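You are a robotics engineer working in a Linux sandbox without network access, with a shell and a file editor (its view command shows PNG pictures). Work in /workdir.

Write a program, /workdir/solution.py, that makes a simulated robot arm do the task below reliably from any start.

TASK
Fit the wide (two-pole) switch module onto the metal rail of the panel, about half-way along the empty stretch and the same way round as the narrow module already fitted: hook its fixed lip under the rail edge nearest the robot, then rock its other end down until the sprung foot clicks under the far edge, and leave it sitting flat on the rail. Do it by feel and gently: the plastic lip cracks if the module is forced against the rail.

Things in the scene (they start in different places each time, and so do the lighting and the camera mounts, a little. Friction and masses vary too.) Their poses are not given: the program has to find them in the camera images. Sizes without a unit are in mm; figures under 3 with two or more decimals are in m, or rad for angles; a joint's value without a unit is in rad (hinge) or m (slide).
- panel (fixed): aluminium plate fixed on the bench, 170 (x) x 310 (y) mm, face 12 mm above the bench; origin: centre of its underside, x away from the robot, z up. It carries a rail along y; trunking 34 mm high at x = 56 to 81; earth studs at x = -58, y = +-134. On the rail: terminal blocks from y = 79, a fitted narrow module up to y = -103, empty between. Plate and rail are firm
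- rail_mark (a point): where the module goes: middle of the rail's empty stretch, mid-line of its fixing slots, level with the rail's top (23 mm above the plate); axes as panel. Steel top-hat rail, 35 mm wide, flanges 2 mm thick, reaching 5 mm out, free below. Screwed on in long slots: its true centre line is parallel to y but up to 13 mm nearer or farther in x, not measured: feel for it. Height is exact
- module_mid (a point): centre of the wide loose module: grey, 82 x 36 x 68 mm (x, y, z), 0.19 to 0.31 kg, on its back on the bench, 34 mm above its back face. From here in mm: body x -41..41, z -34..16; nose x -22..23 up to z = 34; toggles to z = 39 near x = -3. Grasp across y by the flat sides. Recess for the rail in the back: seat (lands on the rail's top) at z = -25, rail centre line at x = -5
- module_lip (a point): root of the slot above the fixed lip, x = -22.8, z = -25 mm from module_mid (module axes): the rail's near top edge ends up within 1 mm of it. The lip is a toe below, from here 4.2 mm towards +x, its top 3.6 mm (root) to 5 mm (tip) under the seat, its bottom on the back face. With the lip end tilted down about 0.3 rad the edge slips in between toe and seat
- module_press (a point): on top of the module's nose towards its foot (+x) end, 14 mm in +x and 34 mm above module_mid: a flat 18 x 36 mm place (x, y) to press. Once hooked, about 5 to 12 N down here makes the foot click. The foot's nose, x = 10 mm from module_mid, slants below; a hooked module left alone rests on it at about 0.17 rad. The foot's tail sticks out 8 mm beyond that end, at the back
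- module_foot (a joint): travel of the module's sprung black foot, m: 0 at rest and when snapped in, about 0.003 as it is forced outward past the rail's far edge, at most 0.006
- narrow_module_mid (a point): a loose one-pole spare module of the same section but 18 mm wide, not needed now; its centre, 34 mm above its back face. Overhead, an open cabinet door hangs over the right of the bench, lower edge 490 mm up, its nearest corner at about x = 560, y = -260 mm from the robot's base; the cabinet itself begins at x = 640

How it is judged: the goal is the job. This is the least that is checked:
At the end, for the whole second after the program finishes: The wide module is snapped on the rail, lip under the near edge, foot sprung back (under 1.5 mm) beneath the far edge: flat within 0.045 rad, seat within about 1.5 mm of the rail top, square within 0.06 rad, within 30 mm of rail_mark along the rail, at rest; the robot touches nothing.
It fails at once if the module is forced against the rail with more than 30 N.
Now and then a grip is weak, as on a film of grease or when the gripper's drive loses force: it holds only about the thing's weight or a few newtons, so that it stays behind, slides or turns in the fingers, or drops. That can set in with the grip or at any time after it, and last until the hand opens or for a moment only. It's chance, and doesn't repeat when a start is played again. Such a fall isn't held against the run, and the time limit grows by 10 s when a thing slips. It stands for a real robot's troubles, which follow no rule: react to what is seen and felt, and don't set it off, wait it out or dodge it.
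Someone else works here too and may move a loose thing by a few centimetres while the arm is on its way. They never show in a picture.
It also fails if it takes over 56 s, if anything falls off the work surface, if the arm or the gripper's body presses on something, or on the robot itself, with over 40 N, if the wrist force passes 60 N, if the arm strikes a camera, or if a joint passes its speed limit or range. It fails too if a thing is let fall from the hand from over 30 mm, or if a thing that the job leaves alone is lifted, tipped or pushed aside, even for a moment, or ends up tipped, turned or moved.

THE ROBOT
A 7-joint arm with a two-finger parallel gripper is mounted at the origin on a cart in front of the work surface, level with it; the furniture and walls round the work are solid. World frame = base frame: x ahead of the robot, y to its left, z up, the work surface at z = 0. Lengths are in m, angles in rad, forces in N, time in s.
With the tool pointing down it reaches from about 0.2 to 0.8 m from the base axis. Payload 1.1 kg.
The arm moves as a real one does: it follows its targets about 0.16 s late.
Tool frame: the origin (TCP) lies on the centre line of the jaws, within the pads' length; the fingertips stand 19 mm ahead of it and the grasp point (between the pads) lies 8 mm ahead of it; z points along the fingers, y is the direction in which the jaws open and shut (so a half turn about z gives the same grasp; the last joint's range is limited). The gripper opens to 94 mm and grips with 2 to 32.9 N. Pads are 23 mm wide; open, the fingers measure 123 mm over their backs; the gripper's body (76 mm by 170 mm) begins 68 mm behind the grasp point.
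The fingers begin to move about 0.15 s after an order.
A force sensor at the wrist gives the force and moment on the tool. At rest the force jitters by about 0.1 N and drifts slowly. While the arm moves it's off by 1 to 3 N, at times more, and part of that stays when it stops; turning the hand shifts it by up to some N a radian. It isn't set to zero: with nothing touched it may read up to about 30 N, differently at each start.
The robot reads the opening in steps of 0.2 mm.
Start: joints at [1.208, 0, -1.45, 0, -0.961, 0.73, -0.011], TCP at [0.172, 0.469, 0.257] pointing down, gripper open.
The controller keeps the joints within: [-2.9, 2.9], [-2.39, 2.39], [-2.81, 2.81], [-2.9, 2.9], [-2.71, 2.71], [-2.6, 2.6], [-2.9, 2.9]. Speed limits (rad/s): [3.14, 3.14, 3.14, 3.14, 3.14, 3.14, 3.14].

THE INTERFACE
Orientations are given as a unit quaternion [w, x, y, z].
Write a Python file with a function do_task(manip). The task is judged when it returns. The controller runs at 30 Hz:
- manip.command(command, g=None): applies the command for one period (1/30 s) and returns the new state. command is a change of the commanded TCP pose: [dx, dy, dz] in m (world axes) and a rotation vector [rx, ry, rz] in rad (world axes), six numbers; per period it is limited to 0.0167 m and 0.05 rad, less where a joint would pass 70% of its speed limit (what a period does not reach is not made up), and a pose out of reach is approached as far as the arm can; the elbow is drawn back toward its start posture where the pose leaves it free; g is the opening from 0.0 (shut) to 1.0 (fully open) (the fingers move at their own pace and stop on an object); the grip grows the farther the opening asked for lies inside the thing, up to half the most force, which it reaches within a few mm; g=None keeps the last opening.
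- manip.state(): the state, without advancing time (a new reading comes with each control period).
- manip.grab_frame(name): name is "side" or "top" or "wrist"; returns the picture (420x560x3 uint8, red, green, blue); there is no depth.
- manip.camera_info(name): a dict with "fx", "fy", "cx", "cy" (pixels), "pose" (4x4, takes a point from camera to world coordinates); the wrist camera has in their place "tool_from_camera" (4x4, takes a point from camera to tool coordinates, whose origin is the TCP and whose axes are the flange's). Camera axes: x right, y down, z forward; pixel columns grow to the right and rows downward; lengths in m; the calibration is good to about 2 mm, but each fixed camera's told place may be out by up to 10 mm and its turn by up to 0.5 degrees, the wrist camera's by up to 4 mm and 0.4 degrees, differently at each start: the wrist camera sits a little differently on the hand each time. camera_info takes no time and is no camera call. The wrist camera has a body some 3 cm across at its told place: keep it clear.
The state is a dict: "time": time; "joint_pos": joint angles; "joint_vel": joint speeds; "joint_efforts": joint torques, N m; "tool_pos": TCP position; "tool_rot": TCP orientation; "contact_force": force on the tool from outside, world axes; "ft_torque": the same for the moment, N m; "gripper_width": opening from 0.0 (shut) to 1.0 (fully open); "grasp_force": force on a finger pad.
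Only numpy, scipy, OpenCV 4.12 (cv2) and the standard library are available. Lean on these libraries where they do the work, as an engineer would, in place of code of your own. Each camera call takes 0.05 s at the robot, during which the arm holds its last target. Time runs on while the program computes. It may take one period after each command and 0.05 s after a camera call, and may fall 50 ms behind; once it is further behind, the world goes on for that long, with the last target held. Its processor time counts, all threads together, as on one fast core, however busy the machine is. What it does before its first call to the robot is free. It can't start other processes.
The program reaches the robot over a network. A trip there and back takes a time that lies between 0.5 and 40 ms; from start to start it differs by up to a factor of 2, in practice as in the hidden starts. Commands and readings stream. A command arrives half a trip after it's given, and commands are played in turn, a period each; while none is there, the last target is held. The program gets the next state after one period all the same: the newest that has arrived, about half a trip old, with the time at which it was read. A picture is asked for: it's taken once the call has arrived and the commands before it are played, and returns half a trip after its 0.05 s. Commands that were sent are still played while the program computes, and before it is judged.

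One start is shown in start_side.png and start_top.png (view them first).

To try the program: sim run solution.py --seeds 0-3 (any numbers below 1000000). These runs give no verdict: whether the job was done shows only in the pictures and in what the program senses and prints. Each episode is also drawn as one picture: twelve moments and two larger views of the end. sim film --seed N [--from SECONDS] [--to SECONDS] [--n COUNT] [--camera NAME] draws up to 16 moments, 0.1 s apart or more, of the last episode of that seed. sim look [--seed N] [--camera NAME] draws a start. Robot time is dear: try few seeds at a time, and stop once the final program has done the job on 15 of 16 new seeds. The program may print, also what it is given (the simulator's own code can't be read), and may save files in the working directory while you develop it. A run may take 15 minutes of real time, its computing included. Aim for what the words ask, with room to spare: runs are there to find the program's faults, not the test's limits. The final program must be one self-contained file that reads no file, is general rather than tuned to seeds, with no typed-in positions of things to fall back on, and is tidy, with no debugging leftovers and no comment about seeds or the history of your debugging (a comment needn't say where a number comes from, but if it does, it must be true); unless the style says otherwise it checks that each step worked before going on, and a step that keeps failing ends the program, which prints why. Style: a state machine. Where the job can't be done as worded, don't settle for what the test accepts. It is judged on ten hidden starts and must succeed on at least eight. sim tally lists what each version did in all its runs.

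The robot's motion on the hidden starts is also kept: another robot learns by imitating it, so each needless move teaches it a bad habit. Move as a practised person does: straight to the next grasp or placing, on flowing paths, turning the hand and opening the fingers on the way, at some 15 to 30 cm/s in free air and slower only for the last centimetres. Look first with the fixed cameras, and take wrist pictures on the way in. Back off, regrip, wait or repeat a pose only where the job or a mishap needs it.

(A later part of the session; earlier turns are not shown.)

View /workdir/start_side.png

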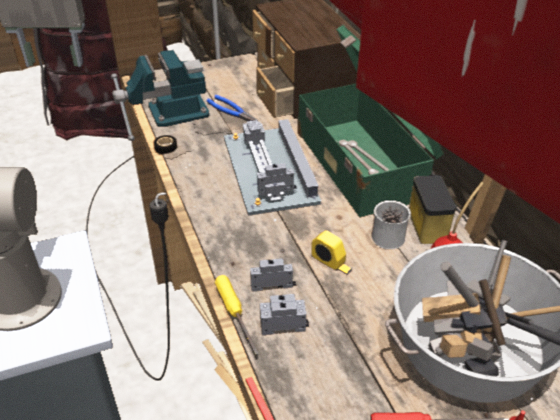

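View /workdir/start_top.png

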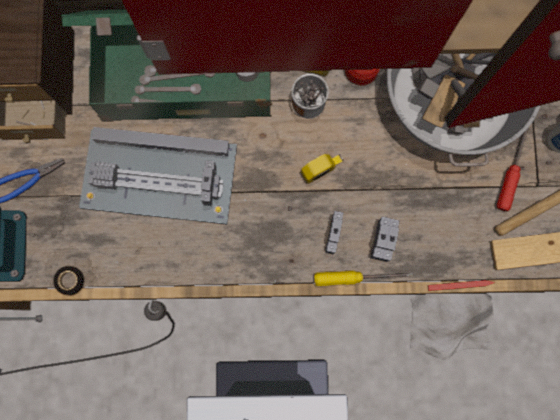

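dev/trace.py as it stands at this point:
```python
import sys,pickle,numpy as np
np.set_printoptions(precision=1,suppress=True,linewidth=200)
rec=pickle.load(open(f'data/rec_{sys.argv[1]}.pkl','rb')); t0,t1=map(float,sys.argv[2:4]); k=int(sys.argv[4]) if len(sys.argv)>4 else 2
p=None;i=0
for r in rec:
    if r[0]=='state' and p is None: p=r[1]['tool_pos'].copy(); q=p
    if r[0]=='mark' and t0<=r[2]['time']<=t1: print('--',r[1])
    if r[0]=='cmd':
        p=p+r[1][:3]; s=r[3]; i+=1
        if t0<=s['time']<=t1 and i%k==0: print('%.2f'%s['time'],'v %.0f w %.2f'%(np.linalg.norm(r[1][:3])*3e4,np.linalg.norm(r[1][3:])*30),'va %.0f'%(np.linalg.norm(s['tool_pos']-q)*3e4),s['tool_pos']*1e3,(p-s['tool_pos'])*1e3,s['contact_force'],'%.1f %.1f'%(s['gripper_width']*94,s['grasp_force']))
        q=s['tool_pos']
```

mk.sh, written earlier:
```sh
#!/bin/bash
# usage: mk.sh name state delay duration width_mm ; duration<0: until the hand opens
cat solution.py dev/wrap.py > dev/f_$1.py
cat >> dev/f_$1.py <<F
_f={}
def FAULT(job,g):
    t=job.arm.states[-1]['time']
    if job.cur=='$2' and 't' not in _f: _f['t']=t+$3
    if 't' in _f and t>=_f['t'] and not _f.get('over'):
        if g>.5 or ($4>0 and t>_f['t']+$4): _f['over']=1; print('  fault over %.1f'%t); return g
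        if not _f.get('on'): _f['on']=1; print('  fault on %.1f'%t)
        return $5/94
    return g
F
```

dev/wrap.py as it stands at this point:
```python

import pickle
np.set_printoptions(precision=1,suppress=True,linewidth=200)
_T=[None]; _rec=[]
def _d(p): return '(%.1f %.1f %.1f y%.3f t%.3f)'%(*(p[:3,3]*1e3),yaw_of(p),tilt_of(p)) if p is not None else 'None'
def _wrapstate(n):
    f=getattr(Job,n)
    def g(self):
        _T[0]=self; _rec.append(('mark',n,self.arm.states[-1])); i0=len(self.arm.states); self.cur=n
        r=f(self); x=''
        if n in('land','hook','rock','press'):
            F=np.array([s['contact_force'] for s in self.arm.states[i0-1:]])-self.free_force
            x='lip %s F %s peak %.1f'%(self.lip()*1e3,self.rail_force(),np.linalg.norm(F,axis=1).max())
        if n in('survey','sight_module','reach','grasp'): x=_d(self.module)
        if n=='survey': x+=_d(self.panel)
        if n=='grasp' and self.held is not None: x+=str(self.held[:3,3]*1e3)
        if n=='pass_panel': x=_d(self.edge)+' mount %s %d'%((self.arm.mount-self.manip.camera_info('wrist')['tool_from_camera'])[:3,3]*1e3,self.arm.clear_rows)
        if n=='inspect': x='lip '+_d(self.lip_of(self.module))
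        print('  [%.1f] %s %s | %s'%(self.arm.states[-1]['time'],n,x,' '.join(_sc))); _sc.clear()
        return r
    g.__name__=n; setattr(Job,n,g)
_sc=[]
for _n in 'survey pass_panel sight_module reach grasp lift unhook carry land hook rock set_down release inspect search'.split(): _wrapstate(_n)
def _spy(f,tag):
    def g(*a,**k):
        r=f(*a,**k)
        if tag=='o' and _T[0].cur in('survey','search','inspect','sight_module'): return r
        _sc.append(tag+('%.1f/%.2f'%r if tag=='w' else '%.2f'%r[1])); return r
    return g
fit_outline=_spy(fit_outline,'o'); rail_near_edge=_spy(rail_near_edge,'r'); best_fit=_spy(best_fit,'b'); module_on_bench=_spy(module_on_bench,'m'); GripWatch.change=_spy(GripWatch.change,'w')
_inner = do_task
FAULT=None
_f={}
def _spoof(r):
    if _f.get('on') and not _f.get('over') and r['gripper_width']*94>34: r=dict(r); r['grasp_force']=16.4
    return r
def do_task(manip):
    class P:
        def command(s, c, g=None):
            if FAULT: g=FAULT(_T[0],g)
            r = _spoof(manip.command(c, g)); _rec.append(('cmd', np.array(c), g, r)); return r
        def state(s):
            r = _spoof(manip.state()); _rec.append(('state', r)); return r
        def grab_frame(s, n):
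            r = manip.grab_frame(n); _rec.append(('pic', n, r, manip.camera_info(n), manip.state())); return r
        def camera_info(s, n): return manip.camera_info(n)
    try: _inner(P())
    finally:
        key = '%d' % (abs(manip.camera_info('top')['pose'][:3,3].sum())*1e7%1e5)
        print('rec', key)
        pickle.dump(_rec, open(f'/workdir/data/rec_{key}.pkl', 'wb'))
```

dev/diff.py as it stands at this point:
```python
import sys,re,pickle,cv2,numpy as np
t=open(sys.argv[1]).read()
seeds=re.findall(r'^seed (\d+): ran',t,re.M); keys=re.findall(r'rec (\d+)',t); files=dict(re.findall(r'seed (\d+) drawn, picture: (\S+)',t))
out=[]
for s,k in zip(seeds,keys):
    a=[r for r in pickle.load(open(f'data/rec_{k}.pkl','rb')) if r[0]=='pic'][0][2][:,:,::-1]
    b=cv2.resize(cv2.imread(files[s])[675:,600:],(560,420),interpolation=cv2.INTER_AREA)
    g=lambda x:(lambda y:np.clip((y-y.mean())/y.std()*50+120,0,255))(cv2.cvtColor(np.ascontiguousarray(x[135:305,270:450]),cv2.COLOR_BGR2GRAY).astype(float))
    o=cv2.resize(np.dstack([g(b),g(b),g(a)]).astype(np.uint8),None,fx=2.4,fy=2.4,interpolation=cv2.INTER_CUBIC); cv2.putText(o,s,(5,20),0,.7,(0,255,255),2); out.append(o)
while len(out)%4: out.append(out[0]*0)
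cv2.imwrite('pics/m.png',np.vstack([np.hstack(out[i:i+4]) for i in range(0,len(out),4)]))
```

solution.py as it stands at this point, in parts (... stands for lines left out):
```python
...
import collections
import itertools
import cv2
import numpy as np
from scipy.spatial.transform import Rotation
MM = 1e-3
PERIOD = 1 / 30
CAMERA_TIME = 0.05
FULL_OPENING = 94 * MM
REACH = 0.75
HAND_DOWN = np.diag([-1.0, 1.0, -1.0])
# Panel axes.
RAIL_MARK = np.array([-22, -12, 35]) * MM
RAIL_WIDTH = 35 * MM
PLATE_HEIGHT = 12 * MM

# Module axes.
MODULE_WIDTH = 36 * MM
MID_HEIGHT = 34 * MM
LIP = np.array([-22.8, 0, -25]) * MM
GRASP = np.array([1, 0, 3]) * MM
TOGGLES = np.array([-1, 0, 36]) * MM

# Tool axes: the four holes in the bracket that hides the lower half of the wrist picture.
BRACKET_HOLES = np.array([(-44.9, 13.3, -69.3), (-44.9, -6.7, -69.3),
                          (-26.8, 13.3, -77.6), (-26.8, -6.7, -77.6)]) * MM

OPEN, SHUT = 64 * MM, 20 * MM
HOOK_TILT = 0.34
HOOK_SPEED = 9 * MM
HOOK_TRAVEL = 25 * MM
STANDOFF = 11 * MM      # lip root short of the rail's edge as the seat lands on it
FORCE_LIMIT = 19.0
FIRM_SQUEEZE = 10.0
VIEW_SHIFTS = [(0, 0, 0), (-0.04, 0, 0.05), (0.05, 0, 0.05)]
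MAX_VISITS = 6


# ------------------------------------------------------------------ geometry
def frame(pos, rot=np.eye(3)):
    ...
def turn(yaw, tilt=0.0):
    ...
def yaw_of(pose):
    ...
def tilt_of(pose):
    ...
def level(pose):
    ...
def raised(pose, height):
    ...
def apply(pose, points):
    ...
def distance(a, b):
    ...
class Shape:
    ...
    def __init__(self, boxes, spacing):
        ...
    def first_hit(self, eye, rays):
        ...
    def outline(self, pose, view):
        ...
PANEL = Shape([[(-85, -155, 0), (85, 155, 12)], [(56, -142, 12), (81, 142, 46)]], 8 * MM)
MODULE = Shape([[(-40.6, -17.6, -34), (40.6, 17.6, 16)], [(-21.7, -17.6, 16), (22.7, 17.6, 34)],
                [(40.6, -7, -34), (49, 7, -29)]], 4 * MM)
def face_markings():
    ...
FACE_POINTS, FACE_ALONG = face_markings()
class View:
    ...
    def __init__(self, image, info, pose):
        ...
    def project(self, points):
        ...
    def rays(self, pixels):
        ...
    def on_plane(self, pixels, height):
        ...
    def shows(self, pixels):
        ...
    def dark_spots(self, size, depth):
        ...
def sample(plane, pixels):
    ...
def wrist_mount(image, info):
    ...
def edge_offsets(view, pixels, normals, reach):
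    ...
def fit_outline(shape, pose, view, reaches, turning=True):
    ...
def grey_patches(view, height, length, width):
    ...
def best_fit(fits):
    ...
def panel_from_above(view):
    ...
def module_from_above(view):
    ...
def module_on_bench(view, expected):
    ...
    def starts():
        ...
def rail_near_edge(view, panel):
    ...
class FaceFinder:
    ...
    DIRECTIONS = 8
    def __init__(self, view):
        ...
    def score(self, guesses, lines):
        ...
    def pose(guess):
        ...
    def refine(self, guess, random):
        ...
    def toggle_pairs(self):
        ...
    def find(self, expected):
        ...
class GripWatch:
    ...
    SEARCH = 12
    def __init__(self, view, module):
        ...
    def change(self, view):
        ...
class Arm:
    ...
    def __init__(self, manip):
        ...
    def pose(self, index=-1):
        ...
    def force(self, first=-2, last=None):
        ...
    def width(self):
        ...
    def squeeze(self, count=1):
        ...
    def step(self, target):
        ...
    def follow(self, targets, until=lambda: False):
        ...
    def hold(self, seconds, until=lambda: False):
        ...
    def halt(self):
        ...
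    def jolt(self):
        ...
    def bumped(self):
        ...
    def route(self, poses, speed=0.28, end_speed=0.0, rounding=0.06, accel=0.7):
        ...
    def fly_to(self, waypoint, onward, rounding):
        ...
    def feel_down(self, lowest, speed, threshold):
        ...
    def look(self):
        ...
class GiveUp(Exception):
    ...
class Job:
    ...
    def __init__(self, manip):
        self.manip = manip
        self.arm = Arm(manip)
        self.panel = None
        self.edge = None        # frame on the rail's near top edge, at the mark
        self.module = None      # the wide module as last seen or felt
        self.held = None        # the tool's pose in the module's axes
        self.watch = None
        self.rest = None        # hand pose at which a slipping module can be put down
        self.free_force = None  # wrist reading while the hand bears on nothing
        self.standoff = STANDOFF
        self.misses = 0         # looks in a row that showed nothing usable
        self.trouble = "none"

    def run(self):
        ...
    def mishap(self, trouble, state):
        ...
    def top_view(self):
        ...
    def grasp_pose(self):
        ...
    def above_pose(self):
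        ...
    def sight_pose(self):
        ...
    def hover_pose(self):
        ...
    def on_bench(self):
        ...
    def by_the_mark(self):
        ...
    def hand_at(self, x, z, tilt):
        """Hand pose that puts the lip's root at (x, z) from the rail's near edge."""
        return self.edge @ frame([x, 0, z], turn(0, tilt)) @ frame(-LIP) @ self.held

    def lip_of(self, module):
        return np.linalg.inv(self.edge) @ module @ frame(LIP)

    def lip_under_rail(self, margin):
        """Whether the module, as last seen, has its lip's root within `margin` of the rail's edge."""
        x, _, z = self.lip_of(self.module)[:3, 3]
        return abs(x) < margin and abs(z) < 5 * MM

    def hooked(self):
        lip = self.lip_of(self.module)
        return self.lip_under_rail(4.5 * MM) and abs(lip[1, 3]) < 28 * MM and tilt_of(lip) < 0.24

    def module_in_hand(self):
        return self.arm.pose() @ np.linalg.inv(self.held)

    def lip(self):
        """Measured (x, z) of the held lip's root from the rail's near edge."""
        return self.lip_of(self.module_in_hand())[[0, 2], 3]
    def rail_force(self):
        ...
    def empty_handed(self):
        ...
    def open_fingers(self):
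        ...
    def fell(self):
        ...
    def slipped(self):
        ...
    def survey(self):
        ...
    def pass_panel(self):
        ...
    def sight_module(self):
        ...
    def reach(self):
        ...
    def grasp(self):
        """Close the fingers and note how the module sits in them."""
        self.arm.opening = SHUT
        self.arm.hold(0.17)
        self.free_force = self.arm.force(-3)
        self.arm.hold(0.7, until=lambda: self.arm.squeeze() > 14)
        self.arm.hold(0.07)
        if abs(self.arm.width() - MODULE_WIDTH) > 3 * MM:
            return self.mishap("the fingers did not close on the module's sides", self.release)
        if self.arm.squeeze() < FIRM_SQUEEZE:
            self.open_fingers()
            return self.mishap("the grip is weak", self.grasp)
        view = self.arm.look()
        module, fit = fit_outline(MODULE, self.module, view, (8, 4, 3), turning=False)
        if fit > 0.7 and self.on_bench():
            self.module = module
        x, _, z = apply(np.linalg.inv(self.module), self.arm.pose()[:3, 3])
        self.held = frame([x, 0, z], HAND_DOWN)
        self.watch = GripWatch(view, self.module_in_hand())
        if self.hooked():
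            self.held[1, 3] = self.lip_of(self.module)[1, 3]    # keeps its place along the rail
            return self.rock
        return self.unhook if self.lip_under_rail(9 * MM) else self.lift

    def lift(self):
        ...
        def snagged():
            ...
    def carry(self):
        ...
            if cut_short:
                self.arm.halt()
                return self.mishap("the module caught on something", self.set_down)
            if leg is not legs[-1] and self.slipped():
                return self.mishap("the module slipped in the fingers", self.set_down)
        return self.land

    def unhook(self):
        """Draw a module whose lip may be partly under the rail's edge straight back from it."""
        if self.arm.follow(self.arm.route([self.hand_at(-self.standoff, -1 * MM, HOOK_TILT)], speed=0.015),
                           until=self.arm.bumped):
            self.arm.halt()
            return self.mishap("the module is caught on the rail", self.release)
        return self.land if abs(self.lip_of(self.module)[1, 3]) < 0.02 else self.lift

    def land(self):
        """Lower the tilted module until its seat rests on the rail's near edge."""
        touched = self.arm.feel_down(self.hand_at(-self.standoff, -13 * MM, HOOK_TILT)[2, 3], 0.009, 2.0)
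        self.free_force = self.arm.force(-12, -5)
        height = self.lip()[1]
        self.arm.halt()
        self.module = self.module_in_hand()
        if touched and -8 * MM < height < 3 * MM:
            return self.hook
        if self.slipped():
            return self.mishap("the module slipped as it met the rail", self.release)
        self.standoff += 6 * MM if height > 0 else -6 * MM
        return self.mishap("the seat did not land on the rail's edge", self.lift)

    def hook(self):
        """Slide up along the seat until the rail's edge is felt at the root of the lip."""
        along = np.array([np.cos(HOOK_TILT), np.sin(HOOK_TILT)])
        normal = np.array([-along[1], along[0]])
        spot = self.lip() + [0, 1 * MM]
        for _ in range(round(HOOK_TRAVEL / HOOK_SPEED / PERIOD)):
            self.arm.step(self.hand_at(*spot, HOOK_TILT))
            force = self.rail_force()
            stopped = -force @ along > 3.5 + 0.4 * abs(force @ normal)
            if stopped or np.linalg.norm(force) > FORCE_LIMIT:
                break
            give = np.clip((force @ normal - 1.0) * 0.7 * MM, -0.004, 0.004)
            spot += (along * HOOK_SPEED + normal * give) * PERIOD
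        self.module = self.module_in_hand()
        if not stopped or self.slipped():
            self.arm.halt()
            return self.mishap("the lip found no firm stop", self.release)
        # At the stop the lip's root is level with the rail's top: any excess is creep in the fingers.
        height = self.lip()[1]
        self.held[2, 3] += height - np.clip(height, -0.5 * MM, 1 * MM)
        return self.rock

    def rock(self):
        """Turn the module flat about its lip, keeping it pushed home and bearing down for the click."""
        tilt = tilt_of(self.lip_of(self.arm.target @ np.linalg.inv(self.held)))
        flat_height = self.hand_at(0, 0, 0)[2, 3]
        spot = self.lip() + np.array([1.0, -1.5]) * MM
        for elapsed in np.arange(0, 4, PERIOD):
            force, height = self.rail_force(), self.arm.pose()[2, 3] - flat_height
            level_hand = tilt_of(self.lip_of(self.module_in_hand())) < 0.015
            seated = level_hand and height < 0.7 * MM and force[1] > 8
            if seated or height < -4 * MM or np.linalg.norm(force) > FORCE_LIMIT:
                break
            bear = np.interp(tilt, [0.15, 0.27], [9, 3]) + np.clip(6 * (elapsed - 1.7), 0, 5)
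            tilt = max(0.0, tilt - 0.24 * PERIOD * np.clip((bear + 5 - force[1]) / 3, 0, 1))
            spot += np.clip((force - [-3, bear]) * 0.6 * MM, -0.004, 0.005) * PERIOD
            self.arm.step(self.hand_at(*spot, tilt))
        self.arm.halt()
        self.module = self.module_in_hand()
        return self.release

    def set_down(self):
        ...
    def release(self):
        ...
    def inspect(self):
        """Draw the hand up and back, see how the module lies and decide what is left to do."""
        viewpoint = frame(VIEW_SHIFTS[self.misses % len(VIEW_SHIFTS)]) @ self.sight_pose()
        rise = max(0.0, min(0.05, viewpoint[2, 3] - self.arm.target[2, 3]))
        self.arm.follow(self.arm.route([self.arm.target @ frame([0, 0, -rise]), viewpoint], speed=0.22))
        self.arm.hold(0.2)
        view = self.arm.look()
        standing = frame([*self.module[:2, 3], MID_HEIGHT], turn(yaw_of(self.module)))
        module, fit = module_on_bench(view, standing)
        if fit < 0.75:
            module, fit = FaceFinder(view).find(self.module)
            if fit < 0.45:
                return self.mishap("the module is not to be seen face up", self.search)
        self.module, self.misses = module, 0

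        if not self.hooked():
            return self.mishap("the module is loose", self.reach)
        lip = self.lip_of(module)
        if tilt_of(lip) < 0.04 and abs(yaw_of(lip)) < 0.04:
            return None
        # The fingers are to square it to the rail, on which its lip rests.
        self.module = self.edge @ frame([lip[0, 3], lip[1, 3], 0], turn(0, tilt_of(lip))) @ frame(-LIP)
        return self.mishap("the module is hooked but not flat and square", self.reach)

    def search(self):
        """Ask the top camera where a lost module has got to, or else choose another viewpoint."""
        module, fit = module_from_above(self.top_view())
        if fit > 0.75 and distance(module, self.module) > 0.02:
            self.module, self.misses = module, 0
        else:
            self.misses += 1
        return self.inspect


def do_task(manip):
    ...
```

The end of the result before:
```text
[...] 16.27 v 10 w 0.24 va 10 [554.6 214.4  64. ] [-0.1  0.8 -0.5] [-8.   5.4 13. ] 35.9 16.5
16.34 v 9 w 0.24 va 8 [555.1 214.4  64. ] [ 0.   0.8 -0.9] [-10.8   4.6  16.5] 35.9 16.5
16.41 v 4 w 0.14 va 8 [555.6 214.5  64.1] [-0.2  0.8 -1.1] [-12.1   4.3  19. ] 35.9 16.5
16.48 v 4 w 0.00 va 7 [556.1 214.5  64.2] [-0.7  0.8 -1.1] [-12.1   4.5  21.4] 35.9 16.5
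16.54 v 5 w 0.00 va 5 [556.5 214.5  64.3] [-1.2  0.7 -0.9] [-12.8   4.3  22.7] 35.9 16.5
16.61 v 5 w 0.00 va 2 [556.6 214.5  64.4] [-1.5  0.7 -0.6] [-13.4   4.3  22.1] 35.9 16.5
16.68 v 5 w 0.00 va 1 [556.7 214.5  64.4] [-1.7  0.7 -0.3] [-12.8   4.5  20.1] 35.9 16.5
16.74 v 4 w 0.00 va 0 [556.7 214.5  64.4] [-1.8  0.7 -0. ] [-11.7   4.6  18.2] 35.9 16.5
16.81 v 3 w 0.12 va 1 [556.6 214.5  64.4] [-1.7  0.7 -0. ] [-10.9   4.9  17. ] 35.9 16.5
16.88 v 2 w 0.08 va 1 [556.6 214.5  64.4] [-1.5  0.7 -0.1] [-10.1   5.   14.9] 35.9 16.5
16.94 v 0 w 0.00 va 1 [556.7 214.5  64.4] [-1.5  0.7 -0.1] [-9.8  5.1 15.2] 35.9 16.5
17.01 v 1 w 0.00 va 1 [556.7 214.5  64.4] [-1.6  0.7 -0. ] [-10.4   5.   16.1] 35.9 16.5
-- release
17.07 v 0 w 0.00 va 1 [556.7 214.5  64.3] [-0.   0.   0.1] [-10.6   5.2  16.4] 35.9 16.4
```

```bash
cd /workdir; python3 - <<'E'
s=open('solution.py').read()
def rep(a,b):
    global s
    assert s.count(a)==1,a
    s=s.replace(a,b)
def block(a,b,new):
    global s
    i=s.index(a); j=s.index(b,i); s=s[:i]+new+s[j:]
block("    def unhook(self):","    def land(self):","")
block("    def lip_under_rail","    def module_in_hand",'''    def on_rail(self):
        """Whether the module, as last seen, rests near the mark with its lip at the rail's edge."""
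        x, y, z = self.lip_of(self.module)[:3, 3]
        return abs(x) < 9 * MM and abs(y) < 28 * MM and abs(z) < 5 * MM

    def hooked(self):
        lip = self.lip_of(self.module)
        return self.on_rail() and abs(lip[0, 3]) < 4.5 * MM and tilt_of(lip) < 0.24

    def commanded_tilt(self):
        return tilt_of(self.lip_of(self.arm.target @ np.linalg.inv(self.held)))

''')
rep("tilt = tilt_of(self.lip_of(self.arm.target @ np.linalg.inv(self.held)))\n        flat","tilt = self.commanded_tilt()\n        flat")
block("        if self.hooked():\n            self.held[1, 3]","    def lift",'''        if not self.on_rail():
            return self.lift
        self.held[1, 3] = self.lip_of(self.module)[1, 3]    # keeps its place along the rail
        return self.rock if self.hooked() else self.hook

''')
rep("self.free_force = self.arm.force(-3)","self.free_force = self.arm.force(-3) - [0, 0, MODULE_WEIGHT]")
rep("# wrist reading while the hand bears on nothing","# wrist reading with the module hanging free")
rep("MID_HEIGHT = 34 * MM\n","MODULE_WEIGHT = 2.5\nMID_HEIGHT = 34 * MM\n")
rep("""        spot = self.lip() + [0, 1 * MM]
        for _ in range(round(HOOK_TRAVEL / HOOK_SPEED / PERIOD)):
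            self.arm.step(self.hand_at(*spot, HOOK_TILT))
""","""        spot, tilt = self.lip() + [0, 1 * MM], self.commanded_tilt()
        for _ in range(round(HOOK_TRAVEL / HOOK_SPEED / PERIOD)):
            tilt += np.clip(HOOK_TILT - tilt, -ROCK_RATE * PERIOD, ROCK_RATE * PERIOD)
            self.arm.step(self.hand_at(*spot, tilt))
""")
rep("HOOK_TRAVEL = 25 * MM\n","HOOK_TRAVEL = 25 * MM\nROCK_RATE = 0.24\n")
rep("tilt - 0.24 * PERIOD","tilt - ROCK_RATE * PERIOD")
rep("""            seated = level_hand and height < 0.7 * MM and force[1] > 8
            if seated or height""","""            down = height < 0.7 * MM
            if (level_hand and down and force[1] > 6) or height""")
rep("""            bear = np.interp(tilt, [0.15, 0.27], [9, 3]) + np.clip(6 * (elapsed - 1.7), 0, 5)
""","""            bear = 7.5 if down else np.interp(tilt, [0.15, 0.27], [9, 3]) + np.clip(6 * (elapsed - 1.7), 0, 5)
""")
block("        if not self.hooked():\n            return self.mishap(\"the module is loose","    def search",'''        if not self.on_rail():
            return self.mishap("the module is loose", self.reach)
        lip = self.lip_of(module)
        if self.hooked() and tilt_of(lip) < 0.04 and abs(yaw_of(lip)) < 0.04:
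            return None
        # The fingers are to square it to the rail as they close.
        self.module = self.edge @ frame([lip[0, 3], lip[1, 3], 0], turn(0, tilt_of(lip))) @ frame(-LIP)
        return self.mishap("the module is on the rail but not home", self.reach)

''')
open('solution.py','w').write(s)
E
sed -i "s/lift unhook carry/lift carry/" dev/wrap.py; dev/mk.sh H hook 0.9 -1 36.6; dev/mk.sh C rock 0.1 -1 36.6;  sim run dev/f_H.py --seeds 35 | tail -22;  sim run dev/f_C.py --seeds 32 | tail -14; awk 'length>120' solution.py
```

```text
      [4.6] reach (487.7 -281.1 34.0 y-0.194 t0.000) | 
      [5.1] grasp (488.4 -280.2 34.0 y-0.194 t0.000)[1.2 0.  4.9] | o0.92
      [5.6] lift  | w0.0/0.99
      [8.2] carry  | w0.0/0.81 w0.0/0.85
      [9.4] land lip [-10.6  -4.3] F [-2.3  4.8] peak 6.1 | 
      fault on 10.4
    12.2 s: the lip found no firm stop; next: release
      [12.2] hook lip [11.1  6.8] F [-0.2  1.9] peak 7.3 | 
      fault over 12.2
      [12.5] release  | 
    13.7 s: the module is on the rail but not home; next: reach
      [13.7] inspect lip (-5.3 3.2 -0.0 y0.000 t0.277) | b0.40 m0.40 b0.69
      [15.0] reach (543.6 174.6 65.3 y0.163 t0.277) | 
      [15.5] grasp (543.6 174.6 65.3 y0.163 t0.277)[1.9 3.2 4.4] | o0.03
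      [17.0] hook lip [1.6 1.2] F [ -7.  -10.1] peak 18.1 | w1.0/0.94
      [21.1] rock lip [ 3.4 -1.5] F [-5.9 11.1] peak 12.9 | 
      [21.4] release  | 
      [22.5] inspect lip (0.4 7.7 0.9 y0.003 t-0.001) | b0.55 m0.55 b0.78
    Done: the module is on the rail, tilt -0.001 rad, skew 0.003 rad, lip 0.4 mm from the edge and 0.9 mm over it, 7.7 mm from the mark.
    rec 72489
seed 35 drawn, picture: /workdir/pics/film_31_35.png
1 run
      [12.7] rock lip [ 2.5 -4.4] F [-0.2  2.8] peak 6.2 | 
      fault over 12.7
      [13.0] release  | 
    14.1 s: the module is on the rail but not home; next: reach
      [14.1] inspect lip (0.0 1.9 0.0 y-0.000 t0.178) | b0.37 m0.37 b0.74
      [15.4] reach (558.2 188.4 63.6 y-0.063 t0.178) | 
      [15.9] grasp (558.2 188.4 63.6 y-0.063 t0.178)[1.1 1.9 4.4] | o0.00
      [17.4] rock lip [ 2.3 -0.1] F [-4.7 13.2] peak 17.8 | 
      [17.7] release  | 
      [18.9] inspect lip (-1.8 2.3 1.2 y0.003 t-0.016) | b0.16 m0.16 b0.72
    Done: the module is on the rail, tilt -0.016 rad, skew 0.003 rad, lip -1.8 mm from the edge and 1.2 mm over it, 2.3 mm from the mark.
    rec 85282
seed 32 drawn, picture: /workdir/pics/film_32_32.png
1 run
```

```bash
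cd /workdir; python3 dev/trace.py 72489 15.3 21.2 3; python3 dev/trace.py 85282 15.7 17.5 2
```

```text
15.31 v 0 w 0.00 va 8 [543.9 175.   70. ] [-0.2 -0.4 -1.5] [-3.6  0.1 -0.7] 51.5 0.0
15.41 v 0 w 0.00 va 2 [544.2 175.1  70.1] [-0.4 -0.4 -1.6] [-4.8  1.2  0.1] 36.1 16.3
-- hook
15.57 v 81 w 0.24 va 1 [544.2 175.   70. ] [-0.2 -0.3  1.1] [-3.9 -0.7  1. ] 36.1 16.3
15.68 v 10 w 0.24 va 6 [544.3 175.   69.8] [-0.4 -0.3  2.2] [-9.1 -1.  13.6] 36.1 16.3
15.78 v 10 w 0.24 va 3 [544.2 175.   69.9] [-0.4 -0.3  3.2] [-7.8 -1.1  9. ] 36.1 16.4
15.88 v 10 w 0.00 va 7 [543.7 174.8  69.9] [ 0.5 -0.1  3.9] [-6.1 -0.5  6.8] 35.9 16.4
15.97 v 10 w 0.00 va 5 [543.1 174.7  70.2] [1.9 0.1 4.4] [-4.3 -0.6  2.7] 35.9 16.4
16.07 v 9 w 0.00 va 3 [542.8 174.7  70.4] [2.9 0.3 4.7] [-3.9 -0.3 -2.2] 35.9 16.4
16.18 v 9 w 0.00 va 10 [543.1 174.7  70.9] [3.4 0.4 4.5] [-3.5  0.4 -3.3] 35.9 16.4
16.27 v 9 w 0.00 va 7 [543.5 174.8  71.6] [3.8 0.4 4.1] [-3.6  0.4 -3.3] 35.9 16.4
16.38 v 9 w 0.00 va 3 [543.7 174.9  71.7] [4.5 0.5 4.2] [-3.5 -0.  -3.5] 35.9 16.4
16.48 v 9 w 0.00 va 25 [544.5 175.2  72.5] [4.5 0.3 3.6] [-4.   0.4 -3.6] 35.9 16.4
16.57 v 9 w 0.00 va 4 [546.  175.7  74.5] [ 4.  -0.   1.8] [ -2.4   1.4 -14.1] 35.9 16.4
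16.68 v 10 w 0.00 va 4 [545.7 175.6  74.8] [5.2 0.3 1.5] [ -3.    0.1 -17.9] 35.9 16.4
16.77 v 10 w 0.00 va 5 [546.  175.7  74.7] [5.9 0.3 1.4] [ -6.4  -0.8 -15.7] 35.9 16.4
16.88 v 10 w 0.00 va 14 [547.3 176.1  74.7] [5.6 0.1 1.4] [ -6.2  -0.9 -17.4] 35.9 16.4
-- rock
17.04 v 161 w 0.24 va 10 [548.2 176.4  74.6] [ 0.9 -0.8 -1.6] [-12.9  -2.3 -11.4] 35.9 16.4
17.14 v 9 w 0.24 va 1 [548.3 176.4  74.5] [ 1.4 -0.8 -2.2] [-12.6  -1.4  -8.3] 35.9 16.4
17.24 v 9 w 0.24 va 6 [548.5 176.6  74.4] [ 1.7 -0.9 -2.9] [-11.6  -3.2  -9.1] 35.9 16.4
17.34 v 10 w 0.24 va 9 [549.2 176.9  74.1] [ 1.5 -1.1 -3.4] [-11.   -3.   -7.8] 35.9 16.4
17.44 v 10 w 0.24 va 10 [550.1 177.2  73.8] [ 1.2 -1.3 -3.8] [-11.4  -3.1  -6.3] 35.9 16.4
17.54 v 10 w 0.24 va 10 [551.  177.4  73.4] [ 0.9 -1.4 -4.2] [-10.8  -3.5  -5.8] 35.9 16.4
17.64 v 10 w 0.24 va 10 [552.  177.6  72.9] [ 0.5 -1.5 -4.6] [-11.1  -3.7  -5. ] 35.9 16.4
17.74 v 10 w 0.24 va 11 [552.9 177.9  72.5] [ 0.1 -1.7 -5. ] [-11.3  -2.7  -4.1] 35.9 16.4
17.84 v 10 w 0.24 va 11 [553.7 178.1  72. ] [-0.2 -1.9 -5.4] [-11.3  -2.4  -3.6] 35.9 16.4
17.94 v 10 w 0.24 va 11 [554.6 178.4  71.4] [-0.5 -2.  -5.7] [-11.5  -1.8  -2.9] 35.9 16.4
18.04 v 11 w 0.24 va 11 [555.5 178.7  70.8] [-0.9 -2.2 -6. ] [-11.4  -1.9  -2.7] 35.9 16.4
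18.14 v 11 w 0.24 va 10 [556.3 178.8  70.3] [-1.2 -2.3 -6.4] [-11.3  -2.2  -1.3] 35.9 16.4
18.24 v 11 w 0.24 va 10 [557.2 179.   69.8] [-1.6 -2.4 -6.9] [-11.4  -2.7  -0.4] 35.9 16.4
18.34 v 10 w 0.24 va 10 [558.  179.1  69.3] [-1.9 -2.4 -7.2] [-11.6  -2.3   0.6] 35.9 16.4
18.44 v 6 w 0.12 va 13 [558.9 179.3  68.5] [-2.4 -2.5 -7.3] [-10.   -1.8  -1.4] 35.9 16.4
18.54 v 4 w 0.00 va 14 [559.6 179.6  67.3] [-3.4 -2.9 -6.4] [-10.5  -1.8  -0.9] 35.9 16.4
18.64 v 3 w 0.00 va 5 [560.  179.8  66.6] [-4.1 -3.1 -5.9] [-10.4  -1.3   0.2] 35.9 16.5
18.74 v 3 w 0.00 va 1 [560.1 179.8  66.5] [-4.4 -3.2 -6.1] [-9.6 -1.4  0.1] 35.9 16.5
18.84 v 3 w 0.00 va 1 [560.1 179.8  66.5] [-4.6 -3.2 -6.4] [-9.4 -1.3 -0.1] 35.9 16.5
18.94 v 3 w 0.00 va 0 [560.1 179.8  66.5] [-4.8 -3.2 -6.6] [-9.5 -1.5 -0. ] 35.9 16.5
19.04 v 3 w 0.00 va 0 [560.1 179.8  66.5] [-5.  -3.2 -6.8] [-9.2 -1.6  0. ] 35.9 16.5
19.14 v 3 w 0.00 va 1 [560.1 179.8  66.5] [-5.1 -3.3 -7.1] [-9.2 -1.4 -0.2] 35.9 16.5
19.24 v 3 w 0.00 va 0 [560.1 179.8  66.5] [-5.3 -3.3 -7.3] [-9.  -1.4 -0.1] 35.9 16.5
19.34 v 3 w 0.00 va 1 [560.1 179.8  66.5] [-5.4 -3.3 -7.6] [-8.9 -1.1 -0.2] 35.9 16.5
19.44 v 3 w 0.00 va 1 [560.1 179.8  66.5] [-5.6 -3.4 -7.8] [-9.  -1.3  0. ] 35.9 16.5
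19.54 v 3 w 0.00 va 0 [560.1 179.8  66.5] [-5.7 -3.4 -8. ] [-8.9 -1.2 -0.3] 35.9 16.5
19.64 v 3 w 0.00 va 0 [560.1 179.8  66.5] [-5.9 -3.4 -8.3] [-9.2 -1.5  0.5] 35.9 16.5
19.74 v 3 w 0.00 va 1 [560.1 179.8  66.5] [-6.1 -3.4 -8.5] [-9.4 -1.3  1. ] 35.9 16.5
19.84 v 2 w 0.00 va 0 [560.1 179.8  66.5] [-6.3 -3.5 -8.6] [-9.4 -1.6  1.3] 35.9 16.5
19.94 v 2 w 0.00 va 1 [560.1 179.8  66.5] [-6.5 -3.5 -8.8] [-9.4 -1.8  1.9] 35.9 16.5
20.04 v 2 w 0.00 va 0 [560.1 179.8  66.5] [-6.7 -3.5 -8.9] [-9.9 -1.6  1.6] 35.9 16.5
20.14 v 3 w 0.00 va 0 [560.2 179.8  66.5] [-6.9 -3.6 -9. ] [-9.7 -1.8  1.7] 35.9 16.5
20.24 v 3 w 0.00 va 1 [560.2 179.8  66.4] [-7.1 -3.6 -9.1] [-9.8 -2.1  1.7] 35.9 16.5
20.34 v 3 w 0.00 va 0 [560.2 179.8  66.4] [-7.3 -3.6 -9.2] [-9.8 -2.2  1.7] 35.9 16.5
20.44 v 3 w 0.00 va 0 [560.2 179.8  66.4] [-7.6 -3.7 -9.4] [-9.8 -2.2  1.6] 35.9 16.5
20.54 v 3 w 0.00 va 1 [560.3 179.8  66.4] [-7.9 -3.7 -9.5] [-10.2  -2.1   1.2] 35.9 16.5
20.64 v 3 w 0.00 va 4 [560.4 179.8  66.3] [-8.2 -3.8 -9.6] [-9.1 -2.3  1.6] 35.9 16.4
20.74 v 2 w 0.00 va 0 [560.6 179.9  66.1] [-8.5 -3.8 -9.5] [-8.7 -2.9  3.9] 35.9 16.5
20.84 v 2 w 0.00 va 1 [560.6 179.9  66.1] [-8.7 -3.9 -9.5] [-9.  -3.1  5.8] 35.9 16.5
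20.94 v 2 w 0.00 va 0 [560.6 179.9  66.1] [-8.9 -3.9 -9.4] [-9.2 -3.2  6.9] 35.9 16.5
21.04 v 203 w 0.00 va 0 [560.6 179.9  66.1] [-4.5 -2.  -4.6] [-9.  -3.3  7.7] 35.9 16.5
-- release
21.14 v 0 w 0.00 va 3 [560.6 179.9  66.2] [ 0.  -0.  -0.1] [-9.  -2.5 -2.9] 35.9 16.4
15.72 v 0 w 0.00 va 16 [558.5 190.   68.2] [ 0.2 -1.6 -1.4] [ 1.2 -2.9  3. ] 38.6 0.3
15.79 v 0 w 0.00 va 5 [558.6 189.6  68.2] [ 0.1 -1.2 -1.4] [-0.   0.3  3.4] 35.9 16.4
-- rock
15.93 v 38 w 0.24 va 6 [558.6 189.3  68.2] [ 1.3 -1.  -1.8] [-1.1  0.4  3.7] 35.9 16.4
15.99 v 11 w 0.24 va 9 [558.7 189.1  68. ] [ 1.7 -0.8 -2.1] [-1.6  0.4  9.5] 35.9 16.4
16.06 v 7 w 0.21 va 24 [559.7 188.3  67.1] [ 1.2 -0.1 -1.5] [-1.   1.5 13.7] 35.9 16.5
16.12 v 2 w 0.03 va 13 [560.4 187.9  66.6] [ 0.6  0.4 -0.9] [-2.1  0.5 13.5] 35.9 16.5
16.19 v 3 w 0.09 va 22 [561.4 187.8  65.9] [-0.3  0.4 -0.1] [0.3 0.4 9.8] 35.9 16.4
16.26 v 10 w 0.24 va 13 [562.2 187.7  65.2] [-0.6  0.5  0.3] [ 0.7  0.9 10.5] 35.9 16.5
16.32 v 10 w 0.24 va 4 [562.5 187.6  65.1] [-0.3  0.5  0.2] [0.9 0.9 9.3] 35.9 16.5
16.39 v 10 w 0.24 va 7 [562.9 187.6  64.8] [-0.   0.6  0.2] [0.8 0.4 8.8] 35.9 16.5
16.46 v 10 w 0.24 va 9 [563.2 187.3  64.5] [0.2 0.8 0.2] [0.9 0.1 9.4] 35.9 16.5
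16.52 v 10 w 0.24 va 9 [563.7 187.2  64.2] [0.3 0.9 0.2] [0.4 0.4 9.8] 35.9 16.5
16.59 v 4 w 0.10 va 8 [564.1 187.1  64.3] [ 0.2  0.9 -0. ] [-1.8 -0.3 13.2] 35.9 16.5
16.66 v 4 w 0.00 va 8 [564.7 187.1  64.4] [-0.3  0.9  0.1] [-2.5 -0.4 15.3] 35.9 16.5
16.73 v 5 w 0.00 va 4 [565.  187.   64.5] [-0.7  1.   0.3] [-4.3 -0.2 17.1] 35.9 16.5
16.79 v 5 w 0.00 va 3 [565.2 187.   64.6] [-1.   1.   0.5] [-3.5 -0.2 15.9] 35.9 16.5
16.86 v 5 w 0.00 va 1 [565.3 187.   64.6] [-1.2  1.   0.8] [-2.4  0.2 14.3] 35.9 16.5
16.93 v 4 w 0.00 va 1 [565.3 187.   64.7] [-1.2  1.   1.1] [-1.6  0.  12.7] 35.9 16.5
16.99 v 2 w 0.05 va 0 [565.3 187.   64.7] [-1.2  1.   1.2] [-0.9  0.5 11.2] 35.9 16.5
17.06 v 5 w 0.15 va 0 [565.3 187.   64.7] [-0.9  1.   1.1] [0.1 0.6 8.8] 35.9 16.5
17.12 v 9 w 0.24 va 1 [565.4 187.   64.7] [-0.5  1.   0.8] [0.7 0.4 9. ] 35.9 16.5
17.19 v 9 w 0.22 va 3 [565.5 186.9  64.7] [-0.1  1.   0.4] [0.6 0.4 9. ] 35.9 16.5
17.26 v 1 w 0.00 va 2 [565.7 186.9  64.7] [-0.2  1.   0.5] [-1.1  0.4 11.1] 35.9 16.5
17.32 v 2 w 0.00 va 2 [565.8 186.9  64.7] [-0.3  1.   0.7] [-2.9  0.  13.4] 35.9 16.5
17.39 v 41 w 0.00 va 1 [565.9 186.9  64.6] [-0.  0.  0.] [-2.9 -0.  13.6] 35.9 16.5
-- release
17.46 v 0 w 0.00 va 1 [566.  186.9  64.6] [-0.1  0.   0. ] [-3.2  0.7 14.2] 35.9 16.5
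```

```bash
cd /workdir; python3 - <<'E'
s=open('solution.py').read()
def rep(a,b):
    global s
    assert s.count(a)==1,a
    s=s.replace(a,b)
rep("""        along = np.array([np.cos(HOOK_TILT), np.sin(HOOK_TILT)])
""","""        tilt = self.commanded_tilt()
        along = np.array([np.cos(tilt), np.sin(tilt)])
""")
rep("spot, tilt = self.lip() + [0, 1 * MM], self.commanded_tilt()","spot = self.lip() + [0, 1 * MM]")
rep("            tilt += np.clip(HOOK_TILT - tilt, -ROCK_RATE * PERIOD, ROCK_RATE * PERIOD)\n","")
open('solution.py','w').write(s)
E
dev/mk.sh H hook 0.9 -1 36.6; sim run dev/f_H.py --seeds 35 | tail -13
```

```text
      [12.5] release  | 
    13.7 s: the module is on the rail but not home; next: reach
      [13.7] inspect lip (-5.3 3.2 -0.0 y0.000 t0.277) | b0.40 m0.40 b0.69
      [15.0] reach (543.6 174.6 65.3 y0.163 t0.277) | 
      [15.5] grasp (543.6 174.6 65.3 y0.163 t0.277)[1.9 3.2 4.4] | o0.00
      [16.8] hook lip [1.8 1.1] F [-4.6 -1. ] peak 5.5 | w0.0/0.91
      [18.2] rock lip [ 3.3 -1. ] F [-6.7  9.4] peak 12.1 | 
      [18.5] release  | 
      [19.7] inspect lip (0.9 6.2 1.4 y-0.002 t0.008) | b0.50 m0.50 b0.78
    Done: the module is on the rail, tilt 0.008 rad, skew -0.002 rad, lip 0.9 mm from the edge and 1.4 mm over it, 6.2 mm from the mark.
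    rec 72489
seed 35 drawn, picture: /workdir/pics/film_33_35.png
1 run
```

```bash
cd /workdir; sim run solution.py --seeds 500-515 > final.txt; grep -v -E "drawn|printed" final.txt | sed 's/  peaks (forces smoothed over 0.04 s; joint_speed as a share of its limit)//'; sim tally | tail -2
python3 - <<'E'
import re,cv2,numpy as np
t=open('final.txt').read(); ims=[]
for s,f in re.findall(r'seed (\d+) drawn, picture: (\S+)',t):
    im=cv2.imread(f); a=np.clip(im[675+20:675+250,80:520]*1.4,0,255).astype(np.uint8); b=np.clip(im[675+150:675+340,600+280:600+500]*1.5,0,255).astype(np.uint8)
    o=np.hstack([a,cv2.resize(b,(200,230))]); cv2.putText(o,s,(5,20),0,.7,(0,255,255),2); ims.append(o)
while len(ims)%3: ims.append(ims[0]*0)
cv2.imwrite('pics/m.png',np.vstack([np.hstack(ims[i:i+3]) for i in range(0,len(ims),3)]))
E
```

View /workdir/pics/m.png

```text
seed 500: ran (16.09 s, 0.15 s of it while the program computed)
: {'wrist_N': 11.13, 'joint_speed': 0.26}; upsets: ['module was moved 22 mm at 3.3 s']
    Done: the module is on the rail, tilt 0.020 rad, skew -0.003 rad, lip 1.5 mm from the edge and -0.1 mm over it, 2.3 mm from the mark.
seed 501: ran (15.49 s, 0.29 s of it while the program computed)
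: {'wrist_N': 9.72, 'joint_speed': 0.24}
    Done: the module is on the rail, tilt -0.005 rad, skew -0.001 rad, lip 1.4 mm from the edge and -0.4 mm over it, 2.1 mm from the mark.
seed 502: ran (16.1 s, 0.16 s of it while the program computed)
: {'wrist_N': 10.22, 'joint_speed': 0.22}; upsets: ['module was moved 20 mm at 3.0 s']
    Done: the module is on the rail, tilt 0.004 rad, skew -0.006 rad, lip 2.1 mm from the edge and 0.2 mm over it, 1.8 mm from the mark.
seed 503: ran (14.82 s, 0.18 s of it while the program computed)
: {'wrist_N': 10.75, 'joint_speed': 0.24}
    Done: the module is on the rail, tilt 0.008 rad, skew -0.000 rad, lip 0.4 mm from the edge and -0.3 mm over it, 3.9 mm from the mark.
seed 504: ran (18.85 s, 0.23 s of it while the program computed)
: {'wrist_N': 8.81, 'joint_speed': 0.22}
    5.6 s: the module did not lift cleanly; next: set_down
    5.7 s: the module fell out of the fingers; next: release
    6.7 s: the module is loose; next: reach
    Done: the module is on the rail, tilt 0.005 rad, skew -0.002 rad, lip 1.4 mm from the edge and 0.1 mm over it, 2.3 mm from the mark.
seed 505: ran (15.73 s, 0.28 s of it while the program computed)
: {'wrist_N': 10.11, 'joint_speed': 0.22}
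    Done: the module is on the rail, tilt 0.003 rad, skew 0.005 rad, lip 0.4 mm from the edge and 0.1 mm over it, 1.8 mm from the mark.
seed 506: ran (16.06 s, 0.25 s of it while the program computed)
: {'wrist_N': 9.74, 'joint_speed': 0.24}; upsets: ['module was moved 34 mm at 3.1 s']
    Done: the module is on the rail, tilt 0.000 rad, skew -0.004 rad, lip 0.2 mm from the edge and 0.5 mm over it, 1.1 mm from the mark.
seed 507: ran (14.97 s, 0.32 s of it while the program computed)
: {'wrist_N': 10.89, 'joint_speed': 0.31}
    Done: the module is on the rail, tilt -0.010 rad, skew -0.001 rad, lip 0.3 mm from the edge and 1.4 mm over it, 3.3 mm from the mark.
seed 508: ran (16.23 s, 0.32 s of it while the program computed)
: {'wrist_N': 11.32, 'joint_speed': 0.28}; upsets: ['module was moved 34 mm at 3.3 s']
    Done: the module is on the rail, tilt -0.010 rad, skew -0.002 rad, lip -0.2 mm from the edge and 1.3 mm over it, 2.6 mm from the mark.
seed 509: ran (14.09 s, 0.24 s of it while the program computed)
: {'wrist_N': 8.91, 'joint_speed': 0.21}
    Done: the module is on the rail, tilt 0.005 rad, skew -0.003 rad, lip 1.1 mm from the edge and 0.7 mm over it, 1.2 mm from the mark.
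seed 510: ran (20.83 s, 0.55 s of it while the program computed)
: {'wrist_N': 13.71, 'joint_speed': 0.31}
    7.7 s: the seat did not land on the rail's edge; next: lift
    12.9 s: the lip found no firm stop; next: release
    14.4 s: the module is on the rail but not home; next: reach
    Done: the module is on the rail, tilt 0.003 rad, skew 0.001 rad, lip -2.1 mm from the edge and 0.5 mm over it, 5.5 mm from the mark.
seed 511: ran (14.95 s, 0.24 s of it while the program computed)
: {'wrist_N': 12.43, 'joint_speed': 0.21}
    Done: the module is on the rail, tilt 0.003 rad, skew 0.007 rad, lip -0.8 mm from the edge and 0.7 mm over it, 1.4 mm from the mark.
seed 512: ran (15.77 s, 0.25 s of it while the program computed)
: {'wrist_N': 10.96, 'joint_speed': 0.22}
    Done: the module is on the rail, tilt -0.010 rad, skew 0.005 rad, lip -1.7 mm from the edge and -0.1 mm over it, 2.1 mm from the mark.
seed 513: ran (19.07 s, 0.38 s of it while the program computed)
: {'wrist_N': 12.82, 'joint_speed': 0.23}; upsets: ['module was moved 31 mm at 2.6 s']
    11.3 s: the lip found no firm stop; next: release
    12.8 s: the module is on the rail but not home; next: reach
    Done: the module is on the rail, tilt -0.002 rad, skew -0.000 rad, lip -0.0 mm from the edge and 0.3 mm over it, 8.8 mm from the mark.
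seed 514: ran (19.21 s, 0.41 s of it while the program computed)
: {'wrist_N': 12.27, 'joint_speed': 0.25}
    11.2 s: the lip found no firm stop; next: release
    12.7 s: the module is on the rail but not home; next: reach
    Done: the module is on the rail, tilt 0.000 rad, skew 0.004 rad, lip 0.5 mm from the edge and 0.6 mm over it, 5.7 mm from the mark.
seed 515: ran (15.53 s, 0.21 s of it while the program computed)
: {'wrist_N': 10.78, 'joint_speed': 0.19}
    Done: the module is on the rail, tilt 0.002 rad, skew -0.001 rad, lip -0.2 mm from the edge and -0.3 mm over it, 3.4 mm from the mark.
16 run
version 20, dev/f_H.py: 1 runs, on seeds 35; peak wrist force 9 N, highest fall 1 mm, largest shift of a thing to be left alone 0 mm
version 21, solution.py as it stands: 16 runs, on seeds 500-515; peak wrist force 14 N, highest fall 0 mm, largest shift of a thing to be left alone 0 mm
```

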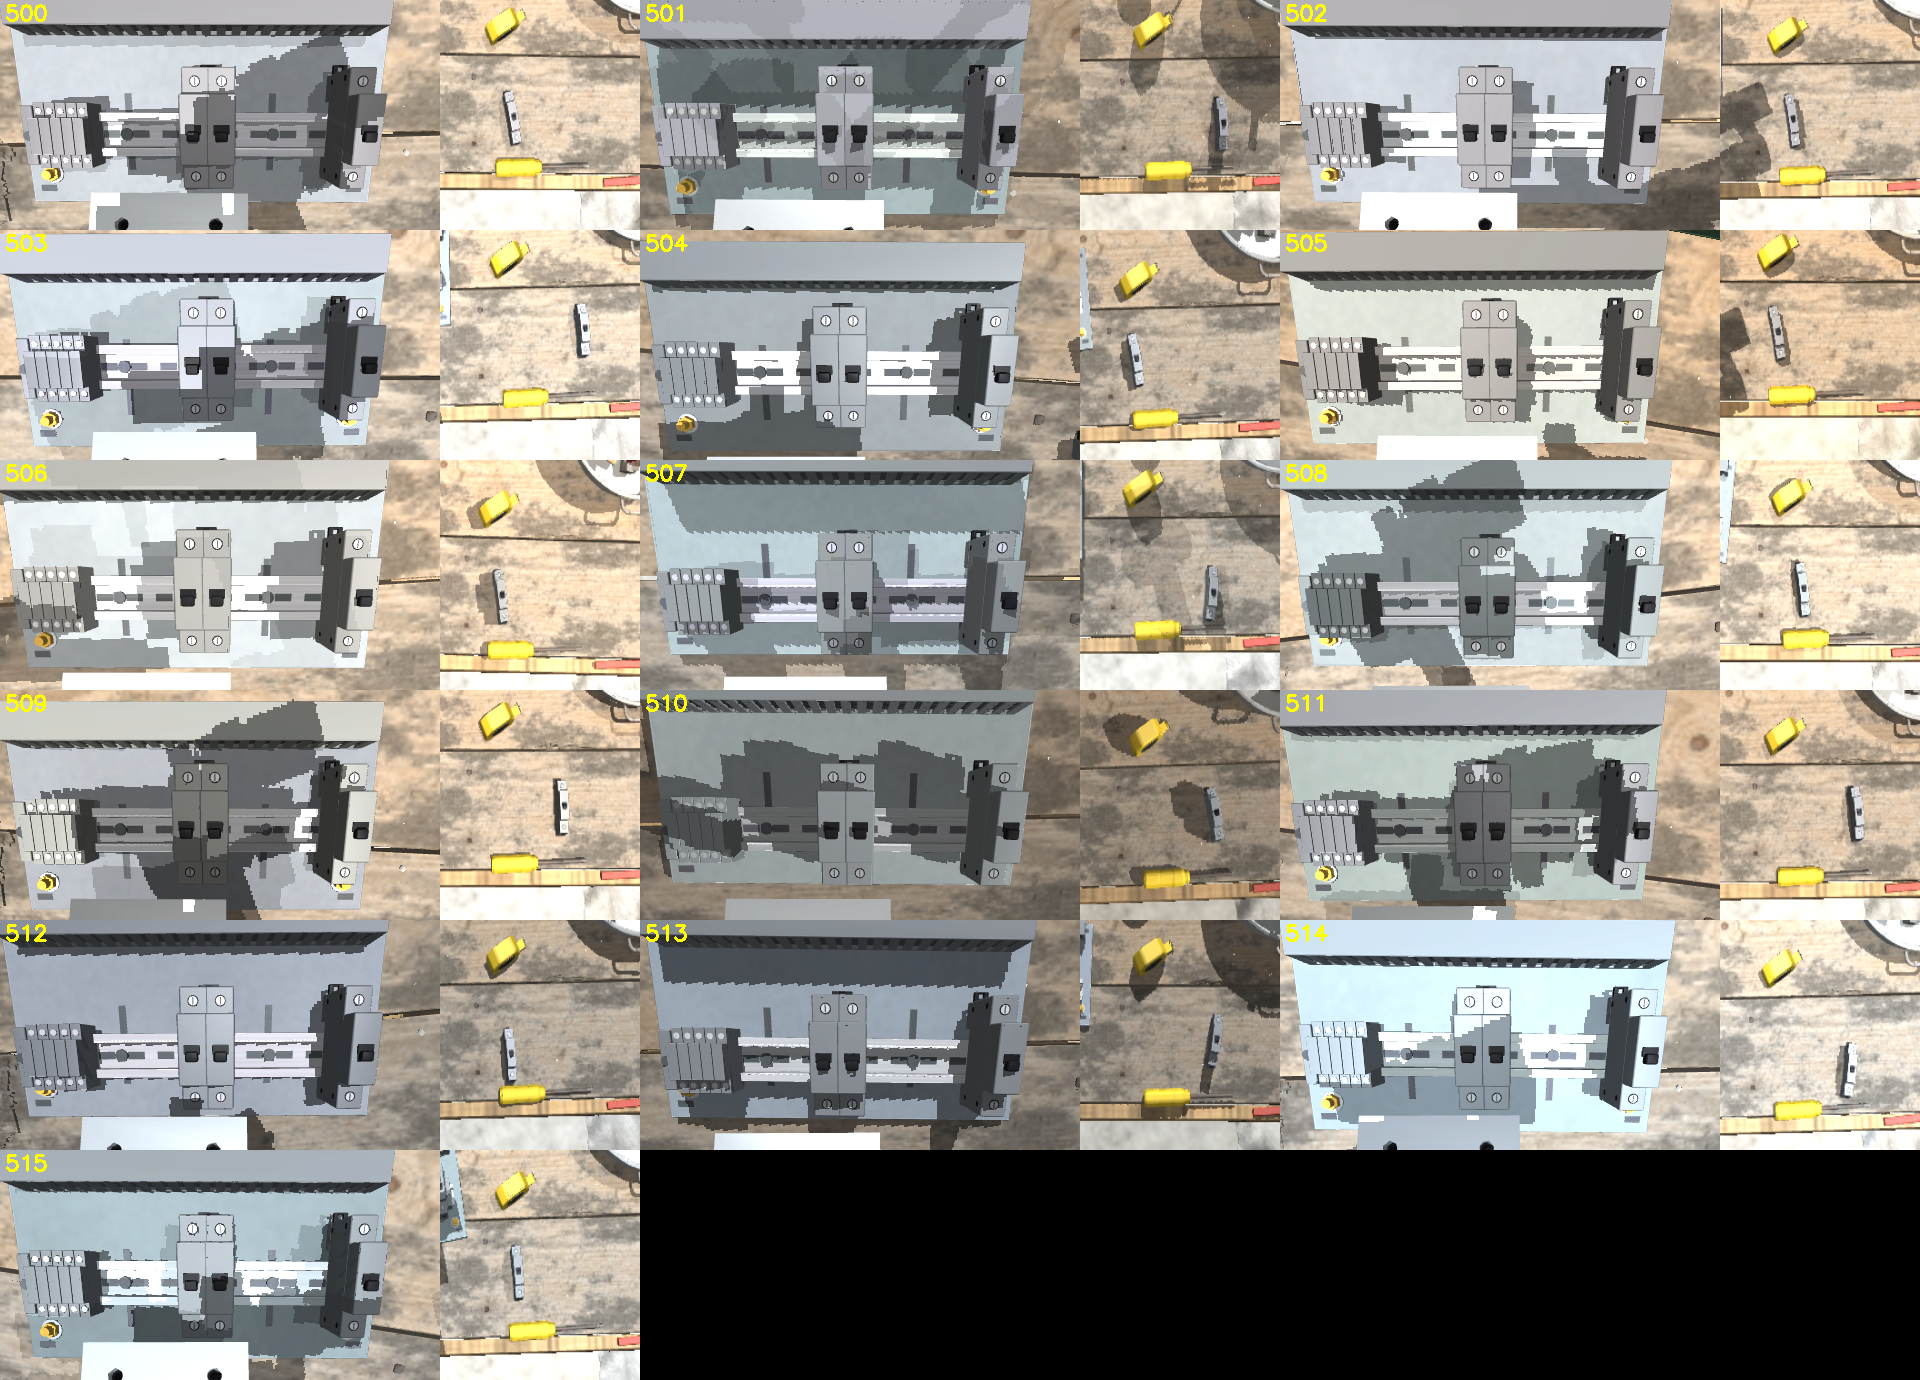

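```bash
cd /workdir; python3 - <<'E'
import re
s=open('solution.py').read()
names=set(re.findall(r'^([A-Z_]+) =',s,re.M))|set(re.findall(r'def (\w+)',s))
print('unused:',[n for n in names if len(re.findall(r'\b'+n+r'\b',s))<2]); print(len(s.splitlines()),'lines')
E
grep -n -i -E "seed|debug|open\(|pickle" solution.py; sim tally | tail -1
```

```text
unused: ['do_task']
876 lines
version 21, solution.py as it stands: 16 runs, on seeds 500-515; peak wrist force 14 N, highest fall 0 mm, largest shift of a thing to be left alone 0 mm
```

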